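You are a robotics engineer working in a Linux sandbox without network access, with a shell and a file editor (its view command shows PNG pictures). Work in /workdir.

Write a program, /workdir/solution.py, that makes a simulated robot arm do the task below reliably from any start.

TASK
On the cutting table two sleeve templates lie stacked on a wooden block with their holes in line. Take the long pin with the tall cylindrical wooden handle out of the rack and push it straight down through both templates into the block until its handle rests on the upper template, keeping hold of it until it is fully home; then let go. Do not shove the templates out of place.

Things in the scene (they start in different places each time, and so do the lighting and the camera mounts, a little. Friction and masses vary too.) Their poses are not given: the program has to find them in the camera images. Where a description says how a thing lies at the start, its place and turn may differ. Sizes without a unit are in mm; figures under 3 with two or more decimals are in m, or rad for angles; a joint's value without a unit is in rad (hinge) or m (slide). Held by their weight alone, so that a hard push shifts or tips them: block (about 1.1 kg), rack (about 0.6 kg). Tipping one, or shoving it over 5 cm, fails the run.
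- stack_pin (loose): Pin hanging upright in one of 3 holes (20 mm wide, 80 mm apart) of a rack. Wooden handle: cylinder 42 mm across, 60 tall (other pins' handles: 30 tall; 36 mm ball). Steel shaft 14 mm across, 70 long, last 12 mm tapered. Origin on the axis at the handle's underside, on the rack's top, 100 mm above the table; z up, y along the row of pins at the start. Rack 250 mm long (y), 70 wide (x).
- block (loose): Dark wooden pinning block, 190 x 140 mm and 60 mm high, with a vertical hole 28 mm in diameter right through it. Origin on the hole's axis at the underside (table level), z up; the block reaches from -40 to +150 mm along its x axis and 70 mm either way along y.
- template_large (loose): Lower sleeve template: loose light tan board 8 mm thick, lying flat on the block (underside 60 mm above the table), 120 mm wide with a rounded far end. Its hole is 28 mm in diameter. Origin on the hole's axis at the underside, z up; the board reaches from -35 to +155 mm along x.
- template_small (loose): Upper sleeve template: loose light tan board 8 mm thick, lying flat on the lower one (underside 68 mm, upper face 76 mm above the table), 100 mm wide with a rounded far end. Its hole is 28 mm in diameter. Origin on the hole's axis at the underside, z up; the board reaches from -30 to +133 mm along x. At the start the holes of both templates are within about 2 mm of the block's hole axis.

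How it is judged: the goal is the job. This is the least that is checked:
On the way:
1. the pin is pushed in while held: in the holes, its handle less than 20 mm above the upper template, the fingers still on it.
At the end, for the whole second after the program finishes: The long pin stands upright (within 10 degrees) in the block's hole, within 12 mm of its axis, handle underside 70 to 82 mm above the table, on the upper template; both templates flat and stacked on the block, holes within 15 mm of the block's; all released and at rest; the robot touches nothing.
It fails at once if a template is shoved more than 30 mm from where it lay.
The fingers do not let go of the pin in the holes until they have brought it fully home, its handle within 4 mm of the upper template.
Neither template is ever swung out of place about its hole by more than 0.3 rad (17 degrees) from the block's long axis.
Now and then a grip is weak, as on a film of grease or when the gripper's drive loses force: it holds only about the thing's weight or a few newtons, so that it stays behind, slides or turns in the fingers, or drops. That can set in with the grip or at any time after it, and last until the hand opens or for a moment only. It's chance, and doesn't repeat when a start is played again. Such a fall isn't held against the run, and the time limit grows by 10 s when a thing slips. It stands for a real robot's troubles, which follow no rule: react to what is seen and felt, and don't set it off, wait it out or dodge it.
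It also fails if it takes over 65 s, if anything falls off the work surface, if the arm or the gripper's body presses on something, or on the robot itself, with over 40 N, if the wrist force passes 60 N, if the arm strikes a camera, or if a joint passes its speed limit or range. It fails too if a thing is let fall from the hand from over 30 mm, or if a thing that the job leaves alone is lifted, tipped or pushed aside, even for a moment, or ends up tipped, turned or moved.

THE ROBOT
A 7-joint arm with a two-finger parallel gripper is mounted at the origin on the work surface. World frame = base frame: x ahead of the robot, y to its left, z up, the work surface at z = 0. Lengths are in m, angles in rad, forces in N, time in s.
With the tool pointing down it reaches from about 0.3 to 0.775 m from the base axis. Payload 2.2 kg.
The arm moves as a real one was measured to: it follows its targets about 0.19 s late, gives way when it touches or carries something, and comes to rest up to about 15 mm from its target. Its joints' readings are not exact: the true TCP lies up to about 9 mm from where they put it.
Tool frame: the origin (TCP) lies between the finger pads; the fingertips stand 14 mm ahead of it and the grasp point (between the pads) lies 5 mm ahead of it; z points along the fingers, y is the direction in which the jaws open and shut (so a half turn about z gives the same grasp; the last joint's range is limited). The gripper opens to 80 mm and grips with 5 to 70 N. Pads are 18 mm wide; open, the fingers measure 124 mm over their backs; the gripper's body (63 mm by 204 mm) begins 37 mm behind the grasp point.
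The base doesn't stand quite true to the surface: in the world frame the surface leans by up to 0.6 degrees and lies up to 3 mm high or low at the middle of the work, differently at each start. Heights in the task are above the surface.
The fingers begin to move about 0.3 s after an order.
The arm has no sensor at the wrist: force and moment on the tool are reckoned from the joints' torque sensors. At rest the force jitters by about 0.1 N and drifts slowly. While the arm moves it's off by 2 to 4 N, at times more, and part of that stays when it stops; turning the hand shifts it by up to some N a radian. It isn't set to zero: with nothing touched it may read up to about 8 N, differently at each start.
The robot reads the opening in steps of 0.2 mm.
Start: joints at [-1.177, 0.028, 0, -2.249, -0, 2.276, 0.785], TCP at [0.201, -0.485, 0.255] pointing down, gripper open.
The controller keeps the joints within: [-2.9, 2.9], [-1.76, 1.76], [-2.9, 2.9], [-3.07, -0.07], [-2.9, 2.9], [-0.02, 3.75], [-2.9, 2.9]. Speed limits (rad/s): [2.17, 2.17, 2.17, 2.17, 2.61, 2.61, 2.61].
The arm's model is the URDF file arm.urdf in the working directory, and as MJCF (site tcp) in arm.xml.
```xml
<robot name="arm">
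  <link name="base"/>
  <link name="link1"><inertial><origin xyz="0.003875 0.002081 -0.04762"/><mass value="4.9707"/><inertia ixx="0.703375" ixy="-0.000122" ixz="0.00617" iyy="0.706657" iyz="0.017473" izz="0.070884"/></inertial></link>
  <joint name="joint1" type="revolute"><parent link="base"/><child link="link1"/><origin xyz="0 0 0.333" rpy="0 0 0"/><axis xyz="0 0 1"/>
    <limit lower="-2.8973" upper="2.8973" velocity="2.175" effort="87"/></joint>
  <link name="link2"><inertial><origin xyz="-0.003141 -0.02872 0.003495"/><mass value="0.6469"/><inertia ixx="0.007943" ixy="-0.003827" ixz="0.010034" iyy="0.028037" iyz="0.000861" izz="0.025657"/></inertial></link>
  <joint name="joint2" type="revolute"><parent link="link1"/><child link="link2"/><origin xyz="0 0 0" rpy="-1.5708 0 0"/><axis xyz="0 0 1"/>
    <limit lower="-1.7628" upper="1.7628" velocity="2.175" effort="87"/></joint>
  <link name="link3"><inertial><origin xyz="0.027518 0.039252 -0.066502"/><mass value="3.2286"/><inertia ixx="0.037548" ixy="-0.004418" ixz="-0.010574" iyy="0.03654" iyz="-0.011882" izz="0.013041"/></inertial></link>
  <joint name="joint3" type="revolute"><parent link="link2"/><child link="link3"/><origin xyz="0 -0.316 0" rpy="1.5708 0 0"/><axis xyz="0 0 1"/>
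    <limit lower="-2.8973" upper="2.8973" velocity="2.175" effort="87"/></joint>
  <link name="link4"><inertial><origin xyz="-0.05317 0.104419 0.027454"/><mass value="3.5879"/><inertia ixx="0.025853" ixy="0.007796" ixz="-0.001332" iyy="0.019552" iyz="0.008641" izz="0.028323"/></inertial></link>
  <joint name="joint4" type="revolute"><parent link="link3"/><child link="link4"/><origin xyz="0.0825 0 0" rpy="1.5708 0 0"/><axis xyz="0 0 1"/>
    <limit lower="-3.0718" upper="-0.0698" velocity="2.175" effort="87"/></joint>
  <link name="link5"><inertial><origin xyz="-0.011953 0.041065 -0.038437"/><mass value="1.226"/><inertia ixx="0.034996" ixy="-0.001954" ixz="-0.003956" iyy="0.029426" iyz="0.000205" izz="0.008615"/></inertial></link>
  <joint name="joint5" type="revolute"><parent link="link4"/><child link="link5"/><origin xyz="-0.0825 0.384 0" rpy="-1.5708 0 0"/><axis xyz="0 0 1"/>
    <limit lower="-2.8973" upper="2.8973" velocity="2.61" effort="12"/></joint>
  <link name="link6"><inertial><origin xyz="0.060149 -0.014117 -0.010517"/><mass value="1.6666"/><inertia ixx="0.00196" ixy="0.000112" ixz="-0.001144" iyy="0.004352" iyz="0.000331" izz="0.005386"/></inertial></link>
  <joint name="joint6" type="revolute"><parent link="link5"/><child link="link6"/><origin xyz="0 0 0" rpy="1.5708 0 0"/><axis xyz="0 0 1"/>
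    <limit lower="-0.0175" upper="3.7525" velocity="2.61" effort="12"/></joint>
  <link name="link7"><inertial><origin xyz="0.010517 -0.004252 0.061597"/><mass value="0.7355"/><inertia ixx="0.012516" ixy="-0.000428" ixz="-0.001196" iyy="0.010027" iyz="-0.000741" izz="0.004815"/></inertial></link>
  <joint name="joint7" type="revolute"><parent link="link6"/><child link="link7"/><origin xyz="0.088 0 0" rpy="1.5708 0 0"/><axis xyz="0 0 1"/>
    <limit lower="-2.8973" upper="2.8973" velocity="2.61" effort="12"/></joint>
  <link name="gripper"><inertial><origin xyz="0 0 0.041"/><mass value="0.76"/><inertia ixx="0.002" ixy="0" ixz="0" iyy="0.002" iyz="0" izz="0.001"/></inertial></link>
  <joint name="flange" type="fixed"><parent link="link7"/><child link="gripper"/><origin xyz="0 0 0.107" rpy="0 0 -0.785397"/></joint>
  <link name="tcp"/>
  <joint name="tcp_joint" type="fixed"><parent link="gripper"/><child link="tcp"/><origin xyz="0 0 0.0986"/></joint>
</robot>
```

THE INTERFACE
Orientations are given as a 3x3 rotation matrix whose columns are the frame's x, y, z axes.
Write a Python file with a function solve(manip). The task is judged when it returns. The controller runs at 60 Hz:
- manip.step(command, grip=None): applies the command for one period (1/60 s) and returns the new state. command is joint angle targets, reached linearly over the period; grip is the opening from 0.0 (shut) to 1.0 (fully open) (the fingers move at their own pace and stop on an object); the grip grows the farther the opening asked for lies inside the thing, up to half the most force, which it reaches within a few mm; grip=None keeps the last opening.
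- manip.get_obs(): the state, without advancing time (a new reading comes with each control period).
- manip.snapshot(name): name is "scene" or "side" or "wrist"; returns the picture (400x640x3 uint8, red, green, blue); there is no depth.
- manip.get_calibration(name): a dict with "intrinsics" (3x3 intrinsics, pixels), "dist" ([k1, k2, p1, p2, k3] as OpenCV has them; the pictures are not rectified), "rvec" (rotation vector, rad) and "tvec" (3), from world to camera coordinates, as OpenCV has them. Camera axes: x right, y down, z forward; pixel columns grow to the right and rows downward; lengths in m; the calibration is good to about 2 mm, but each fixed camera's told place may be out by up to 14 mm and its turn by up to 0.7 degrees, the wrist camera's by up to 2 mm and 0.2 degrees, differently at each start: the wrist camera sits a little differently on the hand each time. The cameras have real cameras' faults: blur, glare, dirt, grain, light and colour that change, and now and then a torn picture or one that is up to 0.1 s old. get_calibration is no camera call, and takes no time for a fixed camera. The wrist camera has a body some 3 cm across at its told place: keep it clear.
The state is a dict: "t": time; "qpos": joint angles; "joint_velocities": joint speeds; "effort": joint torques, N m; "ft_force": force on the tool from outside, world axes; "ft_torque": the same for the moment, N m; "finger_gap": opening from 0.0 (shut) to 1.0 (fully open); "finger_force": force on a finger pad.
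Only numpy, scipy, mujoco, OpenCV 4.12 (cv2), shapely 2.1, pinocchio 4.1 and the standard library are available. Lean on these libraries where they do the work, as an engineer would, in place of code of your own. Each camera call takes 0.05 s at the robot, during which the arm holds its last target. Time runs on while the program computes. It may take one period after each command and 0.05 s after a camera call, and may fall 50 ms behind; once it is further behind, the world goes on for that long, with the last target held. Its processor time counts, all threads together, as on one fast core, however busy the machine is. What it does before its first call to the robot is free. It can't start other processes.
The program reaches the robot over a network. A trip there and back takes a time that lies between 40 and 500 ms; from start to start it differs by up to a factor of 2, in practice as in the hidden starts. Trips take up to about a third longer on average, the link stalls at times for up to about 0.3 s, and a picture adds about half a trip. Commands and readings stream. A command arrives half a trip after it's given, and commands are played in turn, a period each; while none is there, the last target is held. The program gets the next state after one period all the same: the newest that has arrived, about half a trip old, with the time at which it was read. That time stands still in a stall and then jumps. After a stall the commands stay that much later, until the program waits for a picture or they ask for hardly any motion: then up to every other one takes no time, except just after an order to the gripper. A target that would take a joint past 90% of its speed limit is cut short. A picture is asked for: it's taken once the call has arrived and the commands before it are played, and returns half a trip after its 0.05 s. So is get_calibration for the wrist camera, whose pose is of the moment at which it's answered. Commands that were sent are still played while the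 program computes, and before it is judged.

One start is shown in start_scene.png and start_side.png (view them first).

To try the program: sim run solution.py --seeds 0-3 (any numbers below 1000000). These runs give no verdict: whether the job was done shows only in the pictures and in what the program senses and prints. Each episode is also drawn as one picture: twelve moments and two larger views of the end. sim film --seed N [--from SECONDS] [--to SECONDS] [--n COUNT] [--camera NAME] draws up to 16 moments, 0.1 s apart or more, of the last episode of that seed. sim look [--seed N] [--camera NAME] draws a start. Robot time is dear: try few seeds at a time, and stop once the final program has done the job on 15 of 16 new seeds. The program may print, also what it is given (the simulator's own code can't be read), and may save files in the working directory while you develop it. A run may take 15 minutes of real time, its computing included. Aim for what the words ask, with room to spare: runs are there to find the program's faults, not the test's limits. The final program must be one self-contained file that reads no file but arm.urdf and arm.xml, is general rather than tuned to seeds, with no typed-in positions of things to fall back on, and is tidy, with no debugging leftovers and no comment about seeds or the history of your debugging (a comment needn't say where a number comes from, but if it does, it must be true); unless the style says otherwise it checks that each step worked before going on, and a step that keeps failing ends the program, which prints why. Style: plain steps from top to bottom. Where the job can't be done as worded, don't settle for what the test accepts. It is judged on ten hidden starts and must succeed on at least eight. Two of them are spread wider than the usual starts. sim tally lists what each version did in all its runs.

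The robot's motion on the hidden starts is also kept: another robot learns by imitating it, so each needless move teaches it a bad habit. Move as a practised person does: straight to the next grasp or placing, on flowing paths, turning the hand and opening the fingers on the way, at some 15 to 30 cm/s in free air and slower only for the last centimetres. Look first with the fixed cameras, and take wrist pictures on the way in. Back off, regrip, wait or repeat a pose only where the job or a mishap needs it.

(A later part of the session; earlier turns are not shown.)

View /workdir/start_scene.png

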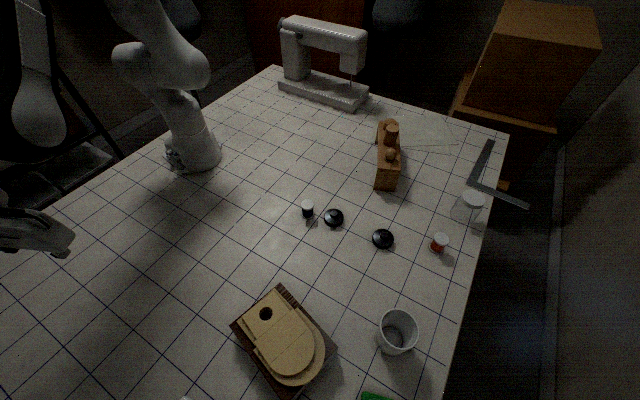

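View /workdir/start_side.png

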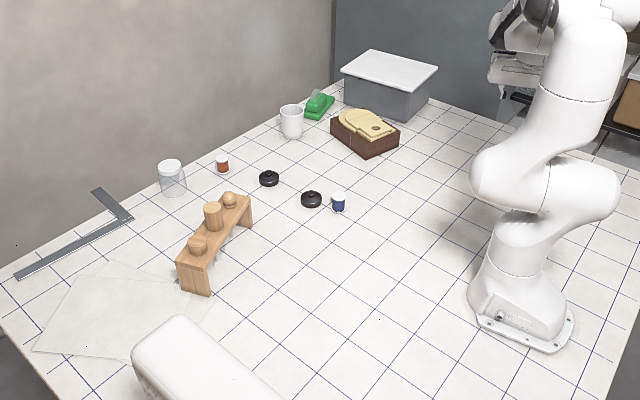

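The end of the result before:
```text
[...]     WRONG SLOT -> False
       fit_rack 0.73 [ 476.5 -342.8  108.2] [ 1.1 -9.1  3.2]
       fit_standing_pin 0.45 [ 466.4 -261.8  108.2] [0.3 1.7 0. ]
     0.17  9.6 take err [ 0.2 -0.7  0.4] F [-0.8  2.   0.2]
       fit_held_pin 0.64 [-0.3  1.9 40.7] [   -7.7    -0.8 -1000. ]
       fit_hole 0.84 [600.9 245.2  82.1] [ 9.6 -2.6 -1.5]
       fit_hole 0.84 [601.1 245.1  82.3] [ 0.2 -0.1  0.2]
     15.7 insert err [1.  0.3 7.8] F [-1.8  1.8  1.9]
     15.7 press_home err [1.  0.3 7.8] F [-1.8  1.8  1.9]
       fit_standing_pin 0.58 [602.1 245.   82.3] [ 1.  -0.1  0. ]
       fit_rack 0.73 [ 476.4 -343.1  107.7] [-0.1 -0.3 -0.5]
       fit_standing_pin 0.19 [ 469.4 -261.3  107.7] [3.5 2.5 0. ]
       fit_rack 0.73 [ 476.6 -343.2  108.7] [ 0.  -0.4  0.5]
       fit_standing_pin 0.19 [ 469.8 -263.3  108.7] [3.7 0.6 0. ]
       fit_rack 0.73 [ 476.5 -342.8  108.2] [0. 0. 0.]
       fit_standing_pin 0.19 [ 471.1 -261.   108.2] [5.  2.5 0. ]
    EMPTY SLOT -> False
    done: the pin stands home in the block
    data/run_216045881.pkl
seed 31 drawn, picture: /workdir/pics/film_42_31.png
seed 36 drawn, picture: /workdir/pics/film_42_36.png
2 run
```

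```bash
cd /workdir; python3 - <<'E'
s=open('solution.py').read()
def between(a,b,new):
    global s
    i=s.index(a);j=s.index(b,i);s=s[:i]+new+s[j:]
def rep(a,b):
    global s
    assert a in s,a
    s=s.replace(a,b)
between('def fit_hole','def fit_held_pin','''def fit_hole(view, stack, others):
    """The stack's pose from close by. The hole gives the direction, and the block's outline the distance;
    from a slant the templates may hide the block, and their outline serves instead."""
    hole = hole_seen_from(apply(np.linalg.inv(stack), view.eye))
    starts = [frame([x, y, 0]) @ stack for x, y in itertools.product(np.linspace(-0.024, 0.024, 4), repeat=2)]
    stack, _ = max((fit(view, hole, T, level_moves(0.009), (), 0.003, (np.inf,)) for T in starts), key=lambda f: f[1])
    stack, _ = fit(view, hole, stack, level_moves(0.006), others, 0.002, (np.inf,))
    moves = [spin(0.08 * Z), shift(0.003 * stack[:3, 1]), depth_move(view, stack, 0.016)]
    for parts, in_front in ((BLOCK, [*others, (TEMPLATES, stack)]), (TEMPLATES, others)):
        T, _ = fit(view, parts, stack, moves, in_front, 0.003, (np.inf,))
        T, score = fit(view, parts, T, level_moves(0.003, 0.03) + [depth_move(view, T, 0.006)], in_front, 0.003, (3, 1.5, 0.7))
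        if score > 0.58:
            break
    return fit(view, hole_seen_from(apply(np.linalg.inv(T), view.eye)), T, level_moves(0.006), others, 0.001, (np.inf, 1))


''')
between("        in_front = fingers + [(PIN","        if pin_score > 0.42","        stack, hole_score = fit_hole(view, scene.stack, fingers + [(PIN, pin)])\n")
open('solution.py','w').write(s)
E
mv data/run_* data/drop/; sed -i 's/def go(T): return .*/def go(T): return fit_hole(v,T,o)/; s/range(12)/range(25)/' dev/t7.py; time OMP_NUM_THREADS=1 python3 dev/t7.py
```

```text
215446866.pkl [ 546.  -268.8   86. ] 0.71 [ 2.5 26.8 16.9] min 0.56 no hole 0.34
215728480.pkl [618.  322.7  81.1] 0.85 [0.7 0.3 0.5] min 0.84 no hole 0.34
215806207.pkl [ 546.7 -267.5   87.6] 0.80 [0.7 2.8 3. ] min 0.77 no hole 0.25
215813202.pkl [485.8 131.8  82.3] 0.82 [0.4 0.2 0.4] min 0.82 no hole 0.66
215898857.pkl [409.4 246.9  79.6] 0.74 [0.4 0.2 0.7] min 0.74 no hole 0.06
215989443.pkl [ 653.8 -181.9   80.5] 0.80 [0.2 0.2 0.5] min 0.80 no hole 0.17
216015101.pkl [ 491.9 -188.8   79.3] 0.80 [0.3 0.2 0.8] min 0.80 no hole 0.17
216045881.pkl [600.8 245.3  81.4] 0.84 [0.4 0.2 1. ] min 0.84 no hole 0.03
216046601.pkl [ 540.5 -278.6   82.5] 0.83 [0.3 0.3 0.7] min 0.82 no hole 0.16
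214746233.pkl [619.7 220.   85.5] 0.79 [0.3 0.2 1.1] min 0.79 no hole 0.05
214746350.pkl [ 488.5 -130.8   79.7] 0.78 [0.4 0.2 0.7] min 0.77 no hole 0.07
214757526.pkl [422.8 219.9  82.2] 0.84 [0.5 0.2 1.1] min 0.83 no hole 0.04
215307153.pkl [636.4 178.3  79.7] 0.78 [0.2 0.3 0.6] min 0.77 no hole 0.14
215307585.pkl [ 517.  -216.4   82.3] 0.78 [0.4 0.2 0.5] min 0.78 no hole 0.04
215307888.pkl [423.  219.8  81.8] 0.83 [0.3 0.1 0.6] min 0.83 no hole 0.05
215308631.pkl [639.6 288.7  86.4] 0.71 [0.3 0.2 0.7] min 0.71 no hole 0.03

real	0m21.283s
user	0m21.108s
sys	0m0.115s
```

```bash
cd /workdir; cat > dev/t8.py <<'E'
import sys;sys.path.insert(0,'.')
from solution import *
import pickle,glob
np.set_printoptions(precision=3,suppress=True,linewidth=200)
rng=np.random.default_rng(0);q0=np.array([-1.177,.028,0,-2.249,0,2.276,.785]);bad=0;vm=0;rmin=9;m=9
def pl(s):
    while 1:
        p=np.array([rng.uniform(.28,.75),s*rng.uniform(0,.5)])
        if .31<np.hypot(*p)<.775: return p
for k in range(400):
    s=rng.choice([-1,1]);a,b=pl(s),pl(-s);R=turn(rng.uniform(-1.2,1.2)*Z)@DOWN
    try:
        P=route(q0,[(frame([*a,.22],R),FAST)],.6);P=np.vstack([P,route(P[-1],[(frame([*a,.145],R),.15),(frame([*a,.275],R),.2),(frame([*b,.275],R),FAST),(frame([*b,.11],R),.15)],.45)])
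        vm=max(vm,abs(np.diff(P,axis=0)).max()*60);rmin=min(rmin,min(np.hypot(*hand_pose(q)[:2,3]) for q in P[::10]))
    except Failure: bad+=1;print(a,b,np.arctan2(R[1,0],R[0,0]))
print(bad,vm,rmin)
ims=[]
F=sorted(glob.glob('data/cap_*'))
for f in (F[0],F[3],F[7],F[15]):
    d=pickle.load(open(f,'rb'));row=[]
    for c,z in(('scene',0),('scene',.17),('side',0),('side',.13)):
        v=View(d[c][0],d[c+'_cal'],camera_pose(d[c+'_cal']));a,b=np.meshgrid(np.arange(0,1,.004),np.arange(-.9,.9,.004),indexing='ij')
        im=v.sample(v.project(np.dstack([a,b,0*a+z]))).clip(0,255).astype(np.uint8);im[::25,::3]=(255,0,0);im[::3,::25]=(255,0,0);row.append(im)
    ims.append(np.hstack(row))
cv2.imwrite('pics/a.png',np.vstack(ims)[...,::-1])
E
OMP_NUM_THREADS=1 python3 dev/t8.py
```

View /workdir/pics/a.png

```text
[0.288 0.379] [ 0.521 -0.465] -1.0414020078622206
[0.3   0.411] [ 0.475 -0.415] -1.1761090540624992
[0.286 0.356] [ 0.617 -0.323] 0.2672128422604829
[0.282 0.161] [ 0.746 -0.132] 0.7936662372425541
[0.315 0.342] [ 0.656 -0.321] -0.37237599257998905
[0.293 0.12 ] [ 0.738 -0.041] -0.8599178542903347
[0.297 0.406] [ 0.438 -0.333] 0.9613447105348081
[0.317 0.354] [ 0.69  -0.139] -0.22487782840652426
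[0.318 0.392] [ 0.549 -0.039] 1.1452069513955176
[ 0.382 -0.357] [0.332 0.496] -1.1479620630625977
[ 0.328 -0.131] [0.326 0.457] -1.1798723637486874
[0.305 0.391] [ 0.385 -0.168] -1.1195083786028437
[0.304 0.33 ] [ 0.325 -0.053] -0.2334404315108791
13 1.400000000000019 0.2729413154081605
```

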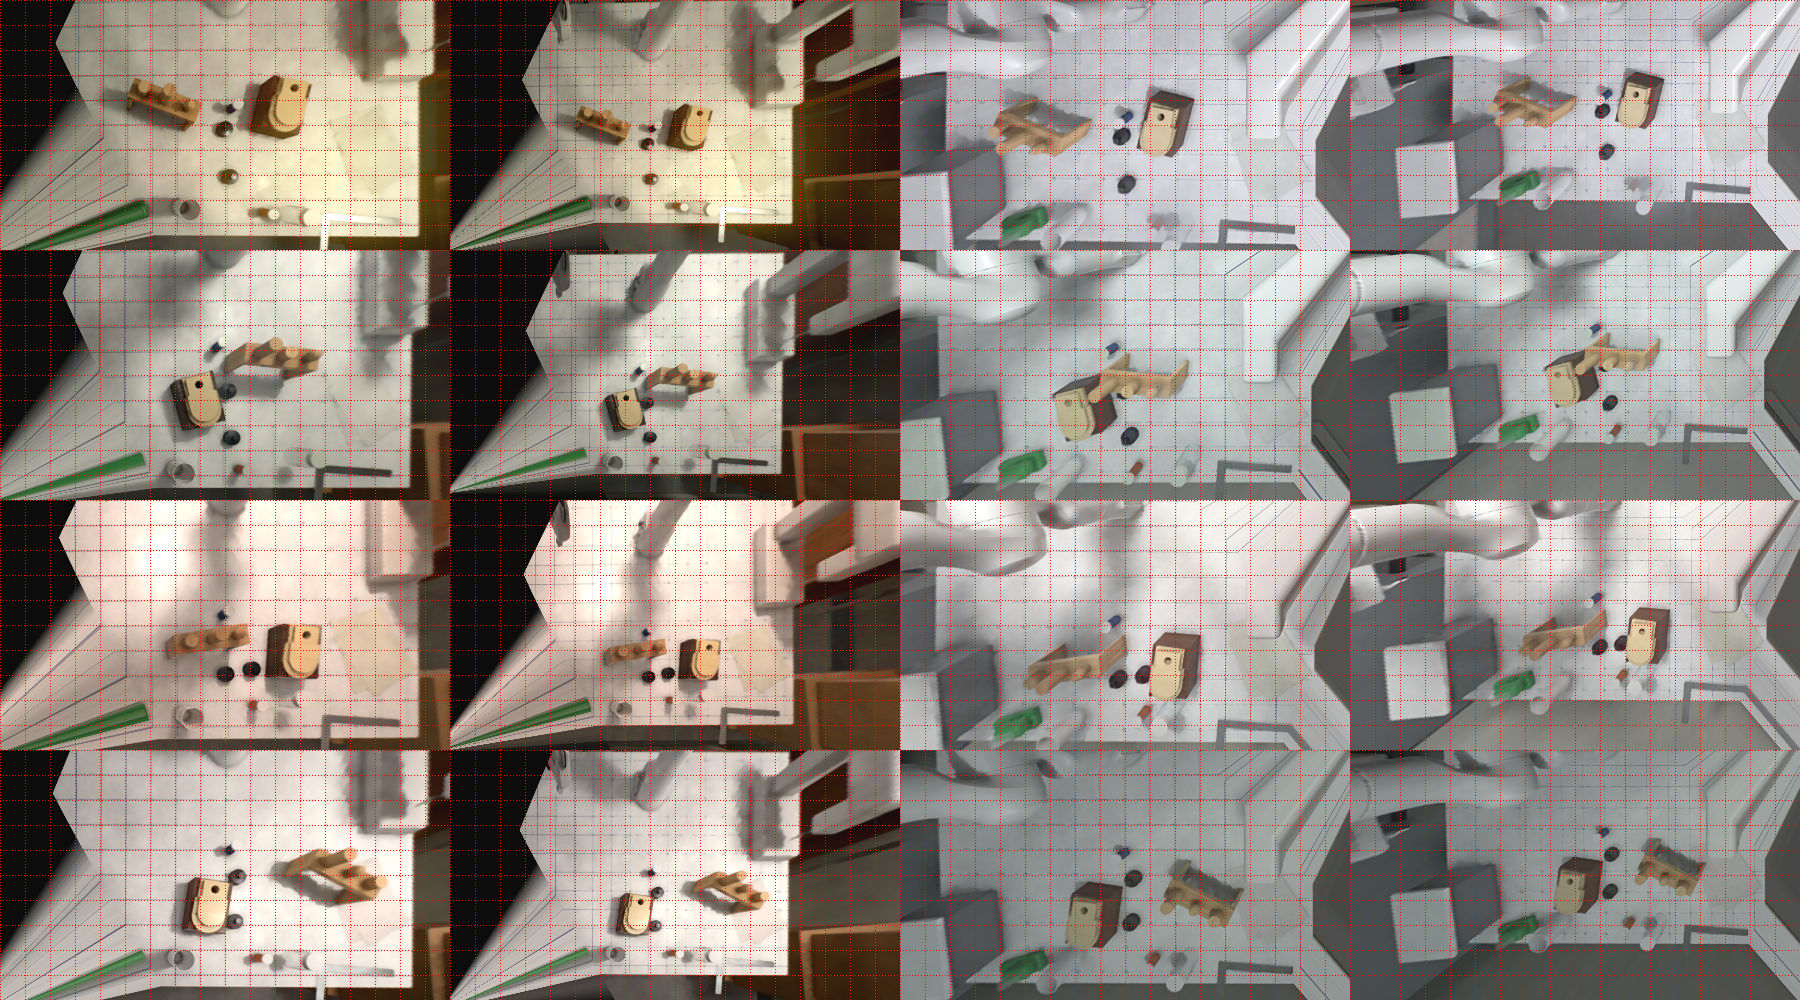

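```bash
cd /workdir; python3 - <<'E'
s=open('solution.py').read()
def rep(a,b):
    global s
    assert a in s,a
    s=s.replace(a,b)
rep('''def survey(robot):''','''def across(A, B):
    """Legs from pose A to pose B: straight, or bent outward where that would pass too near the arm's base."""
    change = pose_error(B, A)
    u = -(A[:2, 3] @ change[:2]) / (change[:2] @ change[:2] + 1e-9)
    via = frame(A[:3, 3] + u * change[:3], turn(u * change[3:]) @ A[:3, :3])
    if 0.1 < u < 0.9 and np.linalg.norm(via[:2, 3]) < 0.31:
        via[:2, 3] = 0.32 * unit(via[:2, 3])
        return [(via, FAST), (B, FAST)]
    return [(B, FAST)]


def survey(robot):''')
rep('''    legs = [(goal, FAST)]
''','''    legs = across(robot.target(), goal)
''')
rep("(clear, 0.22), (over, FAST), (hover","(clear, 0.22), *across(clear, over), (hover")
rep('''    go_above(robot, slot_pose(scene.rack, slot), scene.rack[:3, :3] @ DOWN)''','''    yaw = np.clip(turn_vector(scene.rack[:3, :3])[2], -0.7, 0.7)  # square to the rack, within the last joint's range
    go_above(robot, slot_pose(scene.rack, slot), turn(yaw * Z) @ DOWN)''')
rep("across, along = rack[:3, 0], rack[:3, 1]","crosswise, along = rack[:3, 0], rack[:3, 1]")
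rep("shift(0.035 * along), shift(0.004 * across)","shift(0.035 * along), shift(0.004 * crosswise)")
s=s.replace("across = np.cross(jaws, axis)","sideways = np.cross(jaws, axis)").replace(" * across)"," * sideways)")
open('solution.py','w').write(s)
t=open('dev/t8.py').read();t=t[:t.index('ims=[]')]
t=t.replace("rng.uniform(-1.2,1.2)","rng.uniform(-.7,.7)").replace("[(frame([*a,.22],R),FAST)]","across(hand_pose(q0),frame([*a,.22],R))").replace("(frame([*b,.275],R),FAST)","*across(frame([*a,.275],R),frame([*b,.275],R))")
open('dev/t8.py','w').write(t)
E
OMP_NUM_THREADS=1 python3 dev/t8.py; sed -n '/^# -* the arm/,$p' solution.py; wc solution.py; awk 'length>125' solution.py | wc -l
```

```text
0 1.4000000000000057 0.3074536559732758
# ------------------------------------------------------------------ the arm

DT = 1 / 60
MODEL = mujoco.MjModel.from_xml_path("arm.xml")
DATA = mujoco.MjData(MODEL)
LOW, HIGH = MODEL.jnt_range.T
FULL_OPENING = 0.080

# The servo as fitted to recorded motion: springs and dampers at the joints and at the flange,
# dry friction, and a steady torque it needs beyond its own gravity compensation.
JOINT_STIFFNESS = np.array([40, 30, 50, 25, 35, 25, 10.0])
JOINT_DAMPING = np.array([5.3, 6.5, 6.4, 5.4, 2.7, 2.3, 1.2])
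FLANGE_STIFFNESS, FLANGE_DAMPING = np.repeat([400, 17.5], 3), np.repeat([37, 2.4], 3)
FRICTION = np.array([0.74, 0.93, 0.79, 0.68, 0.85, 0.85, 0.34])
SAG = np.array([0, -1.6, 0.2, 0.95, 0, 0.05, 0])


def hand_pose(q):
    DATA.qpos[:] = q
    mujoco.mj_kinematics(MODEL, DATA)
    return frame(DATA.site_xpos[0], DATA.site_xmat[0].reshape(3, 3))


def jacobian(q, point):
    """Of a point given in the hand's frame."""
    J, point = np.zeros((6, 7)), apply(hand_pose(q), point)
    mujoco.mj_comPos(MODEL, DATA)
    mujoco.mj_jac(MODEL, DATA, J[:3], J[3:], point, MODEL.nbody - 1)
    return J


def nearby_joints(T, q):
    """Joints for a pose close to that of q; the elbow is swung as little as possible."""
    willing = np.array([1, 1, 0.05, 1, 1, 1, 1])
    for _ in range(4):
        J = jacobian(q, np.zeros(3))
        q = q + willing * (J.T @ np.linalg.solve((J * willing) @ J.T + 1e-5 * np.eye(6), pose_error(T, hand_pose(q))))
    return q


def distant_joints(T, q):
    """Joints well inside their ranges for any pose, or None."""
    low, high = LOW + 0.22, HIGH - 0.22
    for last in (q[6], -2.0, 2.0):
        first = np.clip(np.r_[np.arctan2(T[1, 3], T[0, 3]), 0.3, 0, -2.1, 0, 2.4, last], low + 0.01, high - 0.01)
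        found = least_squares(lambda x: np.r_[pose_error(T, hand_pose(x)), 0.003 * (x - first)], first,
                              lambda x: np.vstack([-jacobian(x, np.zeros(3)), 0.003 * np.eye(7)]),
                              bounds=(low, high), max_nfev=20)
        if np.abs(found.fun[:6]).max() < 0.002:
            return found.x
    return None


def route(q, legs, blend):
    """Joint angles for each period along the legs, with corners and changes of speed spread over `blend`
    seconds. A leg is (pose, m/s) for a straight line or (joint angles, rad/s) for a swing."""
    times, knots = [0.0], [q]
    for goal, speed in legs:
        if goal.ndim == 1:
            times.append(times[-1] + np.abs(goal - knots[-1]).max() / speed + DT)
            knots.append(goal)
            continue
        start = hand_pose(knots[-1])
        change = pose_error(goal, start)
        length, angle = np.linalg.norm(change[:3]), np.linalg.norm(change[3:])
        count = int(max(length / 0.015, angle / 0.1)) + 1
        for u in np.arange(1, count + 1) / count:
            q = nearby_joints(frame(start[:3, 3] + u * change[:3], turn(u * change[3:]) @ start[:3, :3]), knots[-1])
            times.append(times[-1] + max(length / speed / count, np.abs(q - knots[-1]).max() / 1.4, 1e-4))
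            knots.append(q)
        if np.abs(pose_error(goal, hand_pose(q))).max() > 0.003 or (knots < LOW + 0.03).any() or (knots > HIGH - 0.03).any():
            raise Failure("a place that the hand must go to is out of its reach")
    window = np.hanning(int(blend / DT) + 2)[1:-1]
    ticks = np.arange(1 - len(window), times[-1] / DT + len(window) + 1) * DT
    return np.array([np.convolve(np.interp(ticks, times, joint), window / window.sum(), "valid")
                     for joint in np.transpose(knots)]).T


class Robot:
    def __init__(self, manip):
        self.manip = manip
        self.wrist = manip.get_calibration("wrist")
        self.state = manip.get_obs()
        self.q, self.speed = np.array(self.state["qpos"]), np.zeros(7)
        self.mount = np.linalg.inv(self.pose()) @ camera_pose(self.wrist)
        self.opening, self.load = FULL_OPENING, 0.0
        self.delay = np.inf  # from an order to the news of its effect; a camera call takes about as long
        self.planned = deque([self.q], maxlen=45)
        self.heading, self.sliding, self.steady, self.trim = np.zeros((4, 7))

    def pose(self):
        return hand_pose(self.state["qpos"])

    def target(self):
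        return hand_pose(self.q)

    def gap(self):
        return FULL_OPENING * self.state["finger_gap"]

    def fingers(self):
        """The fingers as things that stand in front of others in a wrist picture."""
        half = self.gap() / 2
        return [([box(-0.011, 0.011, side * half, side * (half + 0.02), -0.04, 0.014) for side in (-1, 1)], self.pose())]

    def look(self, name):
        if name == "wrist":
            self.wait(0.12)  # a picture may be 0.1 s old
        asked = self.manip.get_obs()["t"]
        picture = self.manip.snapshot(name)
        self.state = self.manip.get_obs()
        self.delay = min(self.delay, max(self.state["t"] - asked, 0.2))
        if name == "wrist":
            return View(picture, self.wrist, self.pose() @ self.mount)
        calibration = self.manip.get_calibration(name)
        return View(picture, calibration, camera_pose(calibration))

    def step(self, q, free=False):
        """Orders the target that makes the servo follow q without lag or sag. In slow, free motion
        the remaining distance from the planned path is trimmed away."""
        speed = (q - self.q) / DT
        J = jacobian(q, -0.09 * Z)
        stiffness = np.diag(JOINT_STIFFNESS) + J.T @ (FLANGE_STIFFNESS[:, None] * J)
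        inertia = np.zeros(7)
        mujoco.mj_makeM(MODEL, DATA)
        mujoco.mj_mulM(MODEL, DATA, inertia, (speed - self.speed) / DT)
        self.heading += (np.sign(speed) - self.heading) * (1 - np.exp(-np.abs(speed) * DT / 4e-4))
        self.sliding += 0.25 * (self.heading - self.sliding)
        self.steady += 0.1 * (SAG + self.load * J[2] - self.steady)
        if free and np.abs(speed).max() < 0.35:
            errors = np.array(self.planned) - self.state["qpos"]
            nearest = errors[np.linalg.norm(errors @ (J.T * [1, 1, 1, 0.2, 0.2, 0.2]), axis=1).argmin()]
            self.trim = np.clip(self.trim + 1.2 * DT * stiffness @ nearest, -1.5, 1.5)
        torque = (inertia + JOINT_DAMPING * speed + J.T @ (FLANGE_DAMPING * (J @ speed))
                  + FRICTION * self.sliding + self.steady + self.trim)
        self.q, self.speed = q, speed
        self.planned.append(q)
        order = np.clip(q + np.linalg.solve(stiffness, torque), LOW + 0.01, HIGH - 0.01)
        self.state = self.manip.step(order, self.opening / FULL_OPENING)

    def move(self, legs, stop=lambda: False, blend=0.45, free=True, opening_at_end=None):
        """Follows the legs, braking along them once stop() is true; returns whether it got to the end.
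        The fingers, which are slow to start, are ordered to `opening_at_end` just before arrival."""
        path = route(self.q, legs, blend)
        at, pace, stopping = 0.0, 1.0, False
        while at < len(path) - 1 and pace > 0:
            stopping = stopping or stop()
            pace -= stopping / 12
            at = min(at + max(pace, 0), len(path) - 1)
            if opening_at_end and not stopping and (len(path) - at) * DT < 0.4:
                self.opening = opening_at_end
            i = min(int(at), len(path) - 2)
            self.step(path[i] + (at - i) * (path[i + 1] - path[i]), free and not stopping)
        return not stopping

    def wait(self, seconds, until=lambda: False):
        for _ in range(round(seconds / DT)):
            if until():
                break
            self.step(self.q)
        return until()

    def settle(self):
        """Waits until the readings show the arm at rest after the last order."""
        then = self.state["t"] + self.delay
        self.wait(2, lambda: self.state["t"] > then and np.abs(self.state["joint_velocities"]).max() < 0.015)


# ------------------------------------------------------------------ the steps of the job

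FAST = 0.27
OPEN, SHUT = 0.066, 0.034  # finger openings about the handle
GRIP_HEIGHT = 0.040        # of the TCP above the handle's underside
DROOP = 0.005              # the hand hangs about this much lower than the joints tell
PIN_WEIGHT = 1.3
FIRM = 20                  # N on a pad
DOWN = np.diag([1.0, -1.0, -1.0])
HANDLE_SEEN = 0.33         # the least score of a standing handle: wood shows faintly against wood
TRIES = 3


def pin_lost(robot):
    return robot.gap() < 2 * HANDLE_R - 0.004


def grip_weak(robot):
    return robot.state["finger_force"] < FIRM


def level_distance(A, B):
    return np.linalg.norm((A - B)[:2, 3])


def upright(hand):
    return hand[2, 2] < -0.95


def across(A, B):
    """Legs from pose A to pose B: straight, or bent outward where that would pass too near the arm's base."""
    change = pose_error(B, A)
    u = -(A[:2, 3] @ change[:2]) / (change[:2] @ change[:2] + 1e-9)
    via = frame(A[:3, 3] + u * change[:3], turn(u * change[3:]) @ A[:3, :3])
    if 0.1 < u < 0.9 and np.linalg.norm(via[:2, 3]) < 0.31:
        via[:2, 3] = 0.32 * unit(via[:2, 3])
        return [(via, FAST), (B, FAST)]
    return [(B, FAST)]


def survey(robot):
    """Finds the stack and the rack with the fixed cameras, and how tall the handle in each slot looks."""
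    for _ in range(TRIES):
        views = [robot.look("scene"), robot.look("side")]
        stack_fits = find_stack(views)
        rack_fits = find_rack(views, stack_fits)
        stack, rack = mean_pose(stack_fits), mean_pose(rack_fits)
        if stack is not None and rack is not None:
            seen = [(view, T) for view, (T, score) in zip(views, rack_fits) if score > SEEN]
            tall = {slot: np.mean([tallness(view, slot_pose(T, slot)) for view, T in seen]) for slot in (-1, 0, 1)}
            return SimpleNamespace(stack=raised(stack, DROOP), rack=raised(rack, DROOP), tall=tall, slot=None,
                                   views=views, rack_fits=rack_fits, start=robot.q)
    raise Failure("the fixed cameras do not show the block and the rack")


def go_above(robot, T, R):
    """Brings the open hand to where the wrist camera sees a pin standing at T."""
    robot.opening = OPEN
    goal = frame(T[:3, 3] + 0.115 * Z, R)
    legs = across(robot.target(), goal)
    if robot.target()[2, 3] < goal[2, 3] - 0.02:  # the fingers may still be beside the handle
        legs.insert(0, (raised(robot.target(), goal[2, 3] - robot.target()[2, 3]), 0.2))
    robot.move(legs, blend=0.6)


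def locate_in_slot(robot, scene, slot, belief=0.0):
    """Goes to a slot of the rack and returns the exact pose of the long pin there, or None.
    `belief` is the tallness that other cameras have seen there."""
    yaw = np.clip(turn_vector(scene.rack[:3, :3])[2], -0.7, 0.7)  # square to the rack, within the last joint's range
    go_above(robot, slot_pose(scene.rack, slot), turn(yaw * Z) @ DOWN)
    for _ in range(TRIES):
        view, fingers = robot.look("wrist"), robot.fingers()
        rack, rack_score = fit_rack(view, scene.rack, slot, fingers)
        pin, pin_score = fit_standing_pin(view, slot_pose(rack, slot), fingers)
        if rack_score > 0.52 and pin_score > HANDLE_SEEN and tallness(view, pin) + belief / 2 > 0.03:
            # Most of the fixed cameras' error at the rack is also their error at the stack.
            if scene.slot is None:
                scene.stack = frame(0.8 * (rack - scene.rack)[:3, 3]) @ scene.stack
            scene.rack, scene.slot = rack, slot
            return pin
    return None


def locate_in_rack(robot, scene):
    for slot in sorted(scene.tall, key=scene.tall.get, reverse=True):
        pin = locate_in_slot(robot, scene, slot, scene.tall[slot])
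        if pin is not None:
            return pin
    raise Failure("the wrist camera does not show the long pin in the rack")


def locate_in_hole(robot, scene):
    """The pose of the pin if the wrist camera, from where it is, shows it home in the hole; else None."""
    for _ in range(2):
        pin, score = fit_standing_pin(robot.look("wrist"), scene.stack, robot.fingers(), 0.012)
        if score > HANDLE_SEEN:
            return pin
    return None


def standing_grasp(robot, pin):
    return frame(pin[:3, 3] + GRIP_HEIGHT * Z, robot.target()[:3, :3])


def take(robot, hand):
    """Moves in along the fingers to the given pose and closes them firmly on the handle."""
    start, opening = robot.target(), robot.opening
    before = min(0.045, 0.7 * np.linalg.norm((hand - start)[:3, 3]))
    robot.move([(hand @ frame(-before * Z), 0.17), (hand @ frame(-0.015 * Z), 0.13), (hand, 0.07)],
               blend=0.35, opening_at_end=SHUT)
    for _ in range(TRIES):
        robot.wait(2, lambda: robot.gap() < 2 * HANDLE_R + 0.001)
        robot.wait(0.3, lambda: not grip_weak(robot))
        if pin_lost(robot):
            raise Slipped("the fingers closed on nothing")
        if not grip_weak(robot):
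            return
        print("the grip is weak: gripping again")
        open_fingers(robot, opening)
        robot.opening = SHUT
    raise Failure("the fingers do not grip firmly")


def open_fingers(robot, opening=OPEN):
    robot.opening, robot.load = opening, 0.0
    if not robot.wait(2, lambda: robot.gap() > 2 * HANDLE_R + 0.005):
        raise Failure("the fingers do not open")


def carry_from_rack(robot, scene):
    """Draws the pin straight out and carries it, clear of the other pins, to just above the hole."""
    grasp, rest_force = robot.target(), robot.state["ft_force"].copy()
    R = grasp[:3, :3]
    clear = raised(grasp, SHAFT_L + 0.060)
    # Stopping a little short lets the wrist camera see the hole beyond the pin's tip.
    hover = frame(scene.stack[:3, 3] + (GRIP_HEIGHT + SHAFT_L + 0.042) * Z - 0.005 * R[:, 0], R)
    over = frame([*(hover[:2, 3] + 0.05 * unit((clear - hover)[:2, 3])), clear[2, 3]], R)

    def in_slot():
        return robot.target()[2, 3] < grasp[2, 3] + SHAFT_L + 0.010

    robot.load = PIN_WEIGHT
    if robot.move([(raised(grasp, SHAFT_L), 0.16), (clear, 0.22), *across(clear, over), (hover, 0.18)],
                  stop=lambda: pin_lost(robot) or (grip_weak(robot) and in_slot())):
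        return
    if not pin_lost(robot):
        # A weak grip would drop the pin on the way: it goes back into its slot.
        robot.move([(grasp, 0.10)], stop=lambda: pin_lost(robot) or pushed(robot, rest_force, 10), free=False)
    raise Slipped("the grip gave way")


def pushed(robot, rest_force, limit):
    return np.linalg.norm(robot.state["ft_force"] - rest_force) > limit


def aim(robot, scene, held):
    """Sees the pin in the hand and the hole in one wrist picture; returns the hand's pose with the pin home."""
    for attempt in range(TRIES + 1):
        if attempt > 1:  # the pin may be hiding the hole
            aside = unit(robot.target()[:3, :3] @ (Y - X) * [1, 1, 0])
            robot.move([(frame(0.015 * aside) @ robot.target(), 0.08)], blend=0.3)
        view, hand, fingers = robot.look("wrist"), robot.pose(), robot.fingers()
        if pin_lost(robot):
            raise Slipped("the pin dropped above the hole")
        seen, pin_score = fit_held_pin(view, hand, held, fingers)
        pin = hand @ seen
        stack, hole_score = fit_hole(view, scene.stack, fingers + [(PIN, pin)])
        if pin_score > 0.42 and hole_score > 0.58:
            scene.stack = stack
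            return frame(stack[:3, 3], turn(np.cross(pin[:3, 2], Z)) @ pin[:3, :3]) @ np.linalg.inv(seen)
    raise Failure("the wrist camera does not show the hole and the pin clearly")


PRESS = 0.007  # how far past home the hand is sent; the soft arm turns this into some 4 N


def insert(robot, scene, held):
    """Pushes the pin straight down the hole until the handle meets the upper template."""
    for _ in range(TRIES):
        home = aim(robot, scene, held)
        hover, rest_force = robot.target(), robot.state["ft_force"].copy()
        entry = min(SHAFT_L + 0.016, hover[2, 3] - home[2, 3])
        robot.move([(raised(home, entry), 0.10), (raised(home, SHAFT_L - 0.012), 0.07), (raised(home, 0.012), 0.12),
                    (raised(home, -PRESS), 0.04)], stop=lambda: pin_lost(robot) or pushed(robot, rest_force, 9), blend=0.3)
        robot.settle()
        if pin_lost(robot):
            raise Slipped("the pin slid out of the fingers on its way in")
        if robot.pose()[2, 3] < home[2, 3] + SHAFT_L / 2:
            return
        print("the tip met something: aiming again")
        robot.move([(raised(robot.target(), hover[2, 3] - robot.target()[2, 3]), 0.12), (hover, 0.10)], free=False)
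    raise Failure("the pin does not go into the hole")


def press_home(robot):
    """Makes sure the handle rests on the template: the hand must be held up short of its target."""
    for _ in range(7):
        if pin_lost(robot):
            raise Slipped("the pin slid out of the fingers in the hole")
        if robot.pose()[2, 3] - robot.target()[2, 3] > PRESS / 2:
            return
        robot.move([(raised(robot.target(), -PRESS), 0.04)], blend=0.2, free=False)
        robot.settle()
    raise Failure("the handle does not come to rest on the template")


def let_go(robot):
    """Opens the fingers, easing off the push meanwhile, and lifts them clear of the handle."""
    robot.opening, robot.load = OPEN, 0.0
    held_up = robot.pose()[2, 3] - robot.target()[2, 3]
    robot.move([(raised(robot.target(), held_up - 0.002), 0.05)], blend=0.2, free=False)
    open_fingers(robot)
    robot.move([(raised(robot.target(), 0.075), 0.2)], blend=0.4)


# ------------------------------------------------------------------ after a slip

SWING_HEIGHT = 0.28
CLUTTER_HEIGHT = 0.055
MARGIN = 0.004
NARROW = 0.055          # the opening for a lying handle, which may have neighbours
SLANT = np.radians(38)  # between fingers and pin, in a grasp that lets the arm stand a lying pin up
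PIN_POINTS = np.array([[0, 0, z] for z in np.linspace(-SHAFT_L, HANDLE_H, 8)])
OBSTACLES = {"stack": box(-0.04, 0.155, -0.07, 0.07, -STACK_TOP, 0), "rack": box(-0.035, 0.035, -0.125, 0.125, -RACK_TOP, 0.04)}


def hand_points(robot):
    """Points on the outside of the open hand, the wrist camera and the wrist, in the hand's frame."""
    body = itertools.product((-0.032, 0.032), np.linspace(-0.102, 0.102, 9), (-0.032, -0.065, -0.1))
    tips = itertools.product((-0.009, 0.009), (-NARROW / 2 - 0.012, NARROW / 2 + 0.012), (0.014, -0.01))
    wrist = itertools.product((-0.05, 0, 0.05), (-0.05, 0, 0.05), (-0.13, -0.2, -0.27))
    camera = robot.mount[:3, 3] + 0.02 * np.vstack([np.eye(3), -np.eye(3)])
    return np.vstack([*body, *tips, *wrist, camera])


def clearance(scene, points):
    """The least distance of points (the last axis but one) from the stack, the rack with its pins, and the clutter."""
    cells = np.moveaxis((points[..., :2] - GRID[0, 0]) / CELL, -1, 0)
    room = np.maximum(map_coordinates(scene.clutter, cells, order=1), points[..., 2] - CLUTTER_HEIGHT)
    for name, part in OBSTACLES.items():
        room = np.minimum(room, part.distance(apply(np.linalg.inv(getattr(scene, name)), points)))
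    return room.min(-1)


def swing_is_clear(robot, scene, start, end):
    """Whether a swing keeps the hand and a pin in it above everything on the table and the arm off the cameras."""
    points = np.vstack([hand_points(robot), [0.065, 0, 0.09]])
    for q in np.linspace(start, end, 12):
        if apply(hand_pose(q), points)[:, 2].min() < RACK_TOP + 0.05:
            return False
        if min(np.linalg.norm(DATA.xpos - view.eye, axis=1).min() for view in scene.views) < 0.2:
            return False
    return True


def at_swing_height(T):
    return raised(T, SWING_HEIGHT - T[2, 3])


def joints_above(robot, scene, approach):
    """Joints at swing height from which the hand can go down through the poses of an approach, or None."""
    poses = [*approach, raised(approach[0], 0.04), raised(approach[0], 0.08)]
    if clearance(scene, np.vstack([apply(T, hand_points(robot)) for T in poses])) < MARGIN:
        return None
    end = distant_joints(approach[-1], robot.q)
    if end is None:
        return None
    try:
        back = route(end, [(T, FAST) for T in (*approach[::-1], at_swing_height(approach[0]))], 0.1)
    except Failure:
        return None
    return back[-1] if (back > LOW + 0.12).all() and (back < HIGH - 0.12).all() else None


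def swing_to(robot, scene, approaches, stop=lambda: False):
    """Goes up, over and down to the first pose of the nearest approach that is clear and in reach.
    Returns that approach's index, or None if there is none."""
    up = at_swing_height(robot.target())
    here = route(robot.q, [(up, FAST)], 0.1)[-1]
    found = [joints_above(robot, scene, approach) for approach in approaches]
    usable = [i for i, q in enumerate(found) if q is not None and swing_is_clear(robot, scene, here, q)]
    if not usable:
        return None
    best = min(usable, key=lambda i: np.linalg.norm(found[i] - here))
    robot.move([(up, 0.22), (found[best], 1.0), (approaches[best][0], 0.2)], stop, blend=0.55)
    return best


def lying_grasp(pin, angle, flipped=False):
    """The hand across a lying handle, its fingers at `angle` to the pin, the camera toward the tip unless flipped."""
    tipward = -pin[:3, 2]
    jaws = unit(np.cross(tipward, Z))
    R = turn(-angle * jaws) @ np.c_[np.cross(jaws, tipward), jaws, tipward] @ turn(flipped * np.pi * Z)
    return frame(apply(pin, 0.033 * Z) - 0.005 * R[:, 2], R)


def approach_to(hand):
    return hand @ frame(-0.08 * Z), hand @ frame(-0.04 * Z), hand


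def go_to_lying(robot, scene, pin, styles):
    """Goes to where one of the styles of lying_grasp starts and looks again.
    Returns the pin's pose and the grasp, or None if the hand has no way in."""
    robot.opening = NARROW
    best = swing_to(robot, scene, [approach_to(lying_grasp(pin, *style)) for style in styles])
    if best is None:
        return None
    for _ in range(TRIES):
        seen, score = fit_fallen_pin(robot.look("wrist"), pin, robot.fingers(), 0.018)
        if score > 0.45:
            return seen, lying_grasp(seen, *styles[best])
    raise Slipped("the pin has rolled away")


def free_places(robot, scene, pin):
    """A few poses on the table, near the pin's, at which a slanted grasp of it would be clear and in reach."""
    surface = STACK_TOP if pin[2, 3] > STACK_TOP else 0
    about_handle = frame([-pin[0, 3], -pin[1, 3], -surface]) @ pin
    needs = np.vstack([apply(about_handle, PIN_POINTS), apply(lying_grasp(about_handle, SLANT), hand_points(robot))])
    spots = grid_points(0)[::6, ::6].reshape(-1, 3)
    spots = spots[(abs(np.linalg.norm(spots, axis=1) - 0.5) < 0.13) & (spots[:, 0] > 0.3) & (abs(spots[:, 1]) < 0.38)]
    ranked = []
    for R in (turn(k * np.pi / 4 * Z) for k in range(8)):
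        room = np.minimum(clearance(scene, spots[:, None] + needs[needs[:, 2] < 0.15] @ R.T), 0.04)
        merit = room - 0.03 * np.linalg.norm(spots[:, :2] - pin[:2, 3], axis=1)
        ranked += [(merit[i], frame(spots[i], R) @ about_handle) for i in np.argsort(-merit)[:3]]
    ranked.sort(key=lambda place: -place[0])
    good = (T for _, T in ranked if joints_above(robot, scene, approach_to(lying_grasp(T, SLANT))) is not None)
    return list(itertools.islice(good, 3))


def move_to_free_place(robot, scene, pin):
    """Picks the pin up from above, which needs little room, and lays it down where there is more."""
    places = free_places(robot, scene, pin)
    square = np.pi / 2 - np.arcsin(pin[2, 2])
    found = places and (go_to_lying(robot, scene, pin, [(square, False), (square, True)]) or go_to_lying(
        robot, scene, pin, [(square + lean, flipped) for lean in (-0.35, 0.35) for flipped in (False, True)]))
    if not found:
        raise Failure("the hand cannot get at the fallen pin without touching other things")
    pin, hand = found
    take(robot, hand)
    held = np.linalg.inv(robot.pose()) @ pin
    robot.load = PIN_WEIGHT
    if OBSTACLES["rack"].distance(apply(np.linalg.inv(scene.rack) @ raised(pin, 0.05), PIN_POINTS)).min() < 0.01:
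        out = frame(0.008 * Z + SHAFT_L * unit(pin[:3, 2] * [1, 1, 0])) @ hand  # from under the rack
        robot.move([(raised(hand, 0.008), 0.08), (out, 0.10)], blend=0.25)
    hands = [place @ np.linalg.inv(held) for place in places]
    best = swing_to(robot, scene, [(raised(T, 0.02), T) for T in hands], stop=lambda: pin_lost(robot))
    if pin_lost(robot):
        raise Slipped("the pin dropped again")
    if best is None:
        raise Failure("the arm cannot bring the fallen pin to a free place")
    robot.move([(hands[best], 0.05)], blend=0.25)
    open_fingers(robot)
    return places[best]


def aligned(views, scene):
    """The fixed cameras' views, moved so as to agree with the wrist camera about the rack."""
    views = [copy(view) for view in views]
    for view, (rack, score) in zip(views, scene.rack_fits):
        view.eye = view.eye + (score > SEEN) * (scene.rack - rack)[:3, 3]
    return views


def look_for_new_wood(robot, scene):
    views = [robot.look("scene"), robot.look("side")]
    return find_new_wood(aligned(views, scene), aligned(scene.views, scene), scene.stack)


def locate_fallen(robot, scene):
    """Finds the pin lying on the table or on the templates, and returns its pose."""
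    for _ in range(TRIES):
        place = look_for_new_wood(robot, scene)
        if place is None:
            robot.move([(at_swing_height(robot.target()), FAST), (scene.start, 0.8)])  # the arm may hide it
            continue
        above = frame([*place[:2], 0.20 + place[2] / 2], robot.target()[:3, :3])
        if upright(above) and above[0, 0] > 0:
            robot.move([(raised(robot.target(), max(0, above[2, 3] - robot.target()[2, 3])), FAST), (above, FAST)])
        else:
            swing_to(robot, scene, [[frame(above[:3, 3], DOWN)]])
        pin, score = find_fallen_pin(robot.look("wrist"), place, robot.fingers())
        if score > 0.5:
            return pin
    raise Failure("the fallen pin is nowhere to be seen")


def go_to_fallen(robot, scene):
    """Returns the fallen pin's pose and a grasp from which it can be stood up, with the hand ready before it."""
    scene.clutter = find_clutter(aligned(scene.views, scene))
    pin = locate_fallen(robot, scene)
    found = (go_to_lying(robot, scene, pin, [(SLANT,)])
             or go_to_lying(robot, scene, move_to_free_place(robot, scene, pin), [(SLANT,)]))
    if not found:
        raise Failure("the hand has no way to a slanted grasp of the fallen pin")
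    return found


def carry_fallen(robot, scene, held):
    """Lifts the pin and stands it up beside the hole, where the leaning hand's camera sees both."""
    approaches = []
    for yaw in np.arange(12) * np.pi / 6:
        home = frame(scene.stack[:3, 3], turn(yaw * Z)) @ np.linalg.inv(held)
        aside = 0.035 * unit(home[:3, 0] * [1, 1, 0]) + 0.028 * home[:3, 1]
        approaches.append((frame(aside + (SHAFT_L + 0.035) * Z) @ home, raised(home, SHAFT_L), home))
    robot.load = PIN_WEIGHT
    best = swing_to(robot, scene, approaches, stop=lambda: pin_lost(robot))
    if pin_lost(robot):
        raise Slipped("the pin dropped on the way to the hole")
    if best is None:
        raise Failure("the arm cannot stand the fallen pin up over the hole")


def locate_again(robot, scene, taken_from):
    """Finds the pin after a slip. Returns where it is, its pose and the grasp for it."""
    open_fingers(robot)
    hand = robot.target()
    if level_distance(hand, scene.stack) < 0.05:
        go_above(robot, scene.stack, hand[:3, :3])
        pin = locate_in_hole(robot, scene)
        if pin is not None:
            return "hole", pin, standing_grasp(robot, pin)
    elif taken_from == "rack" and (level_distance(hand, slot_pose(scene.rack, scene.slot)) < 0.04
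                                   or look_for_new_wood(robot, scene) is None):
        pin = locate_in_slot(robot, scene, scene.slot)
        if pin is not None:
            return "rack", pin, standing_grasp(robot, pin)
    return ("fallen", *go_to_fallen(robot, scene))


# ------------------------------------------------------------------ the job

def do_job(robot):
    scene = survey(robot)
    for attempt in range(TRIES + 1):
        try:
            if attempt == 0:
                where, pin = "rack", locate_in_rack(robot, scene)
                hand = standing_grasp(robot, pin)
            else:
                where, pin, hand = locate_again(robot, scene, where)
            take(robot, hand)
            held = np.linalg.inv(robot.pose()) @ pin
            if where == "rack":
                carry_from_rack(robot, scene)
            elif where == "fallen":
                carry_fallen(robot, scene, held)
            if where != "hole":
                insert(robot, scene, held)
            press_home(robot)
            let_go(robot)
            if locate_in_hole(robot, scene) is None:
                raise Failure("the pin was pressed home, but the last picture does not show it standing in the hole")
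            return
        except Slipped as how:
            print(f"{how}: looking for the pin")
    raise Failure("the pin keeps slipping")


def solve(manip):
    try:
        do_job(Robot(manip))
        print("done: the pin stands home in the block")
    except Failure as why:
        print(f"stopped: {why}")
 1097  6526 51135 solution.py
3
```

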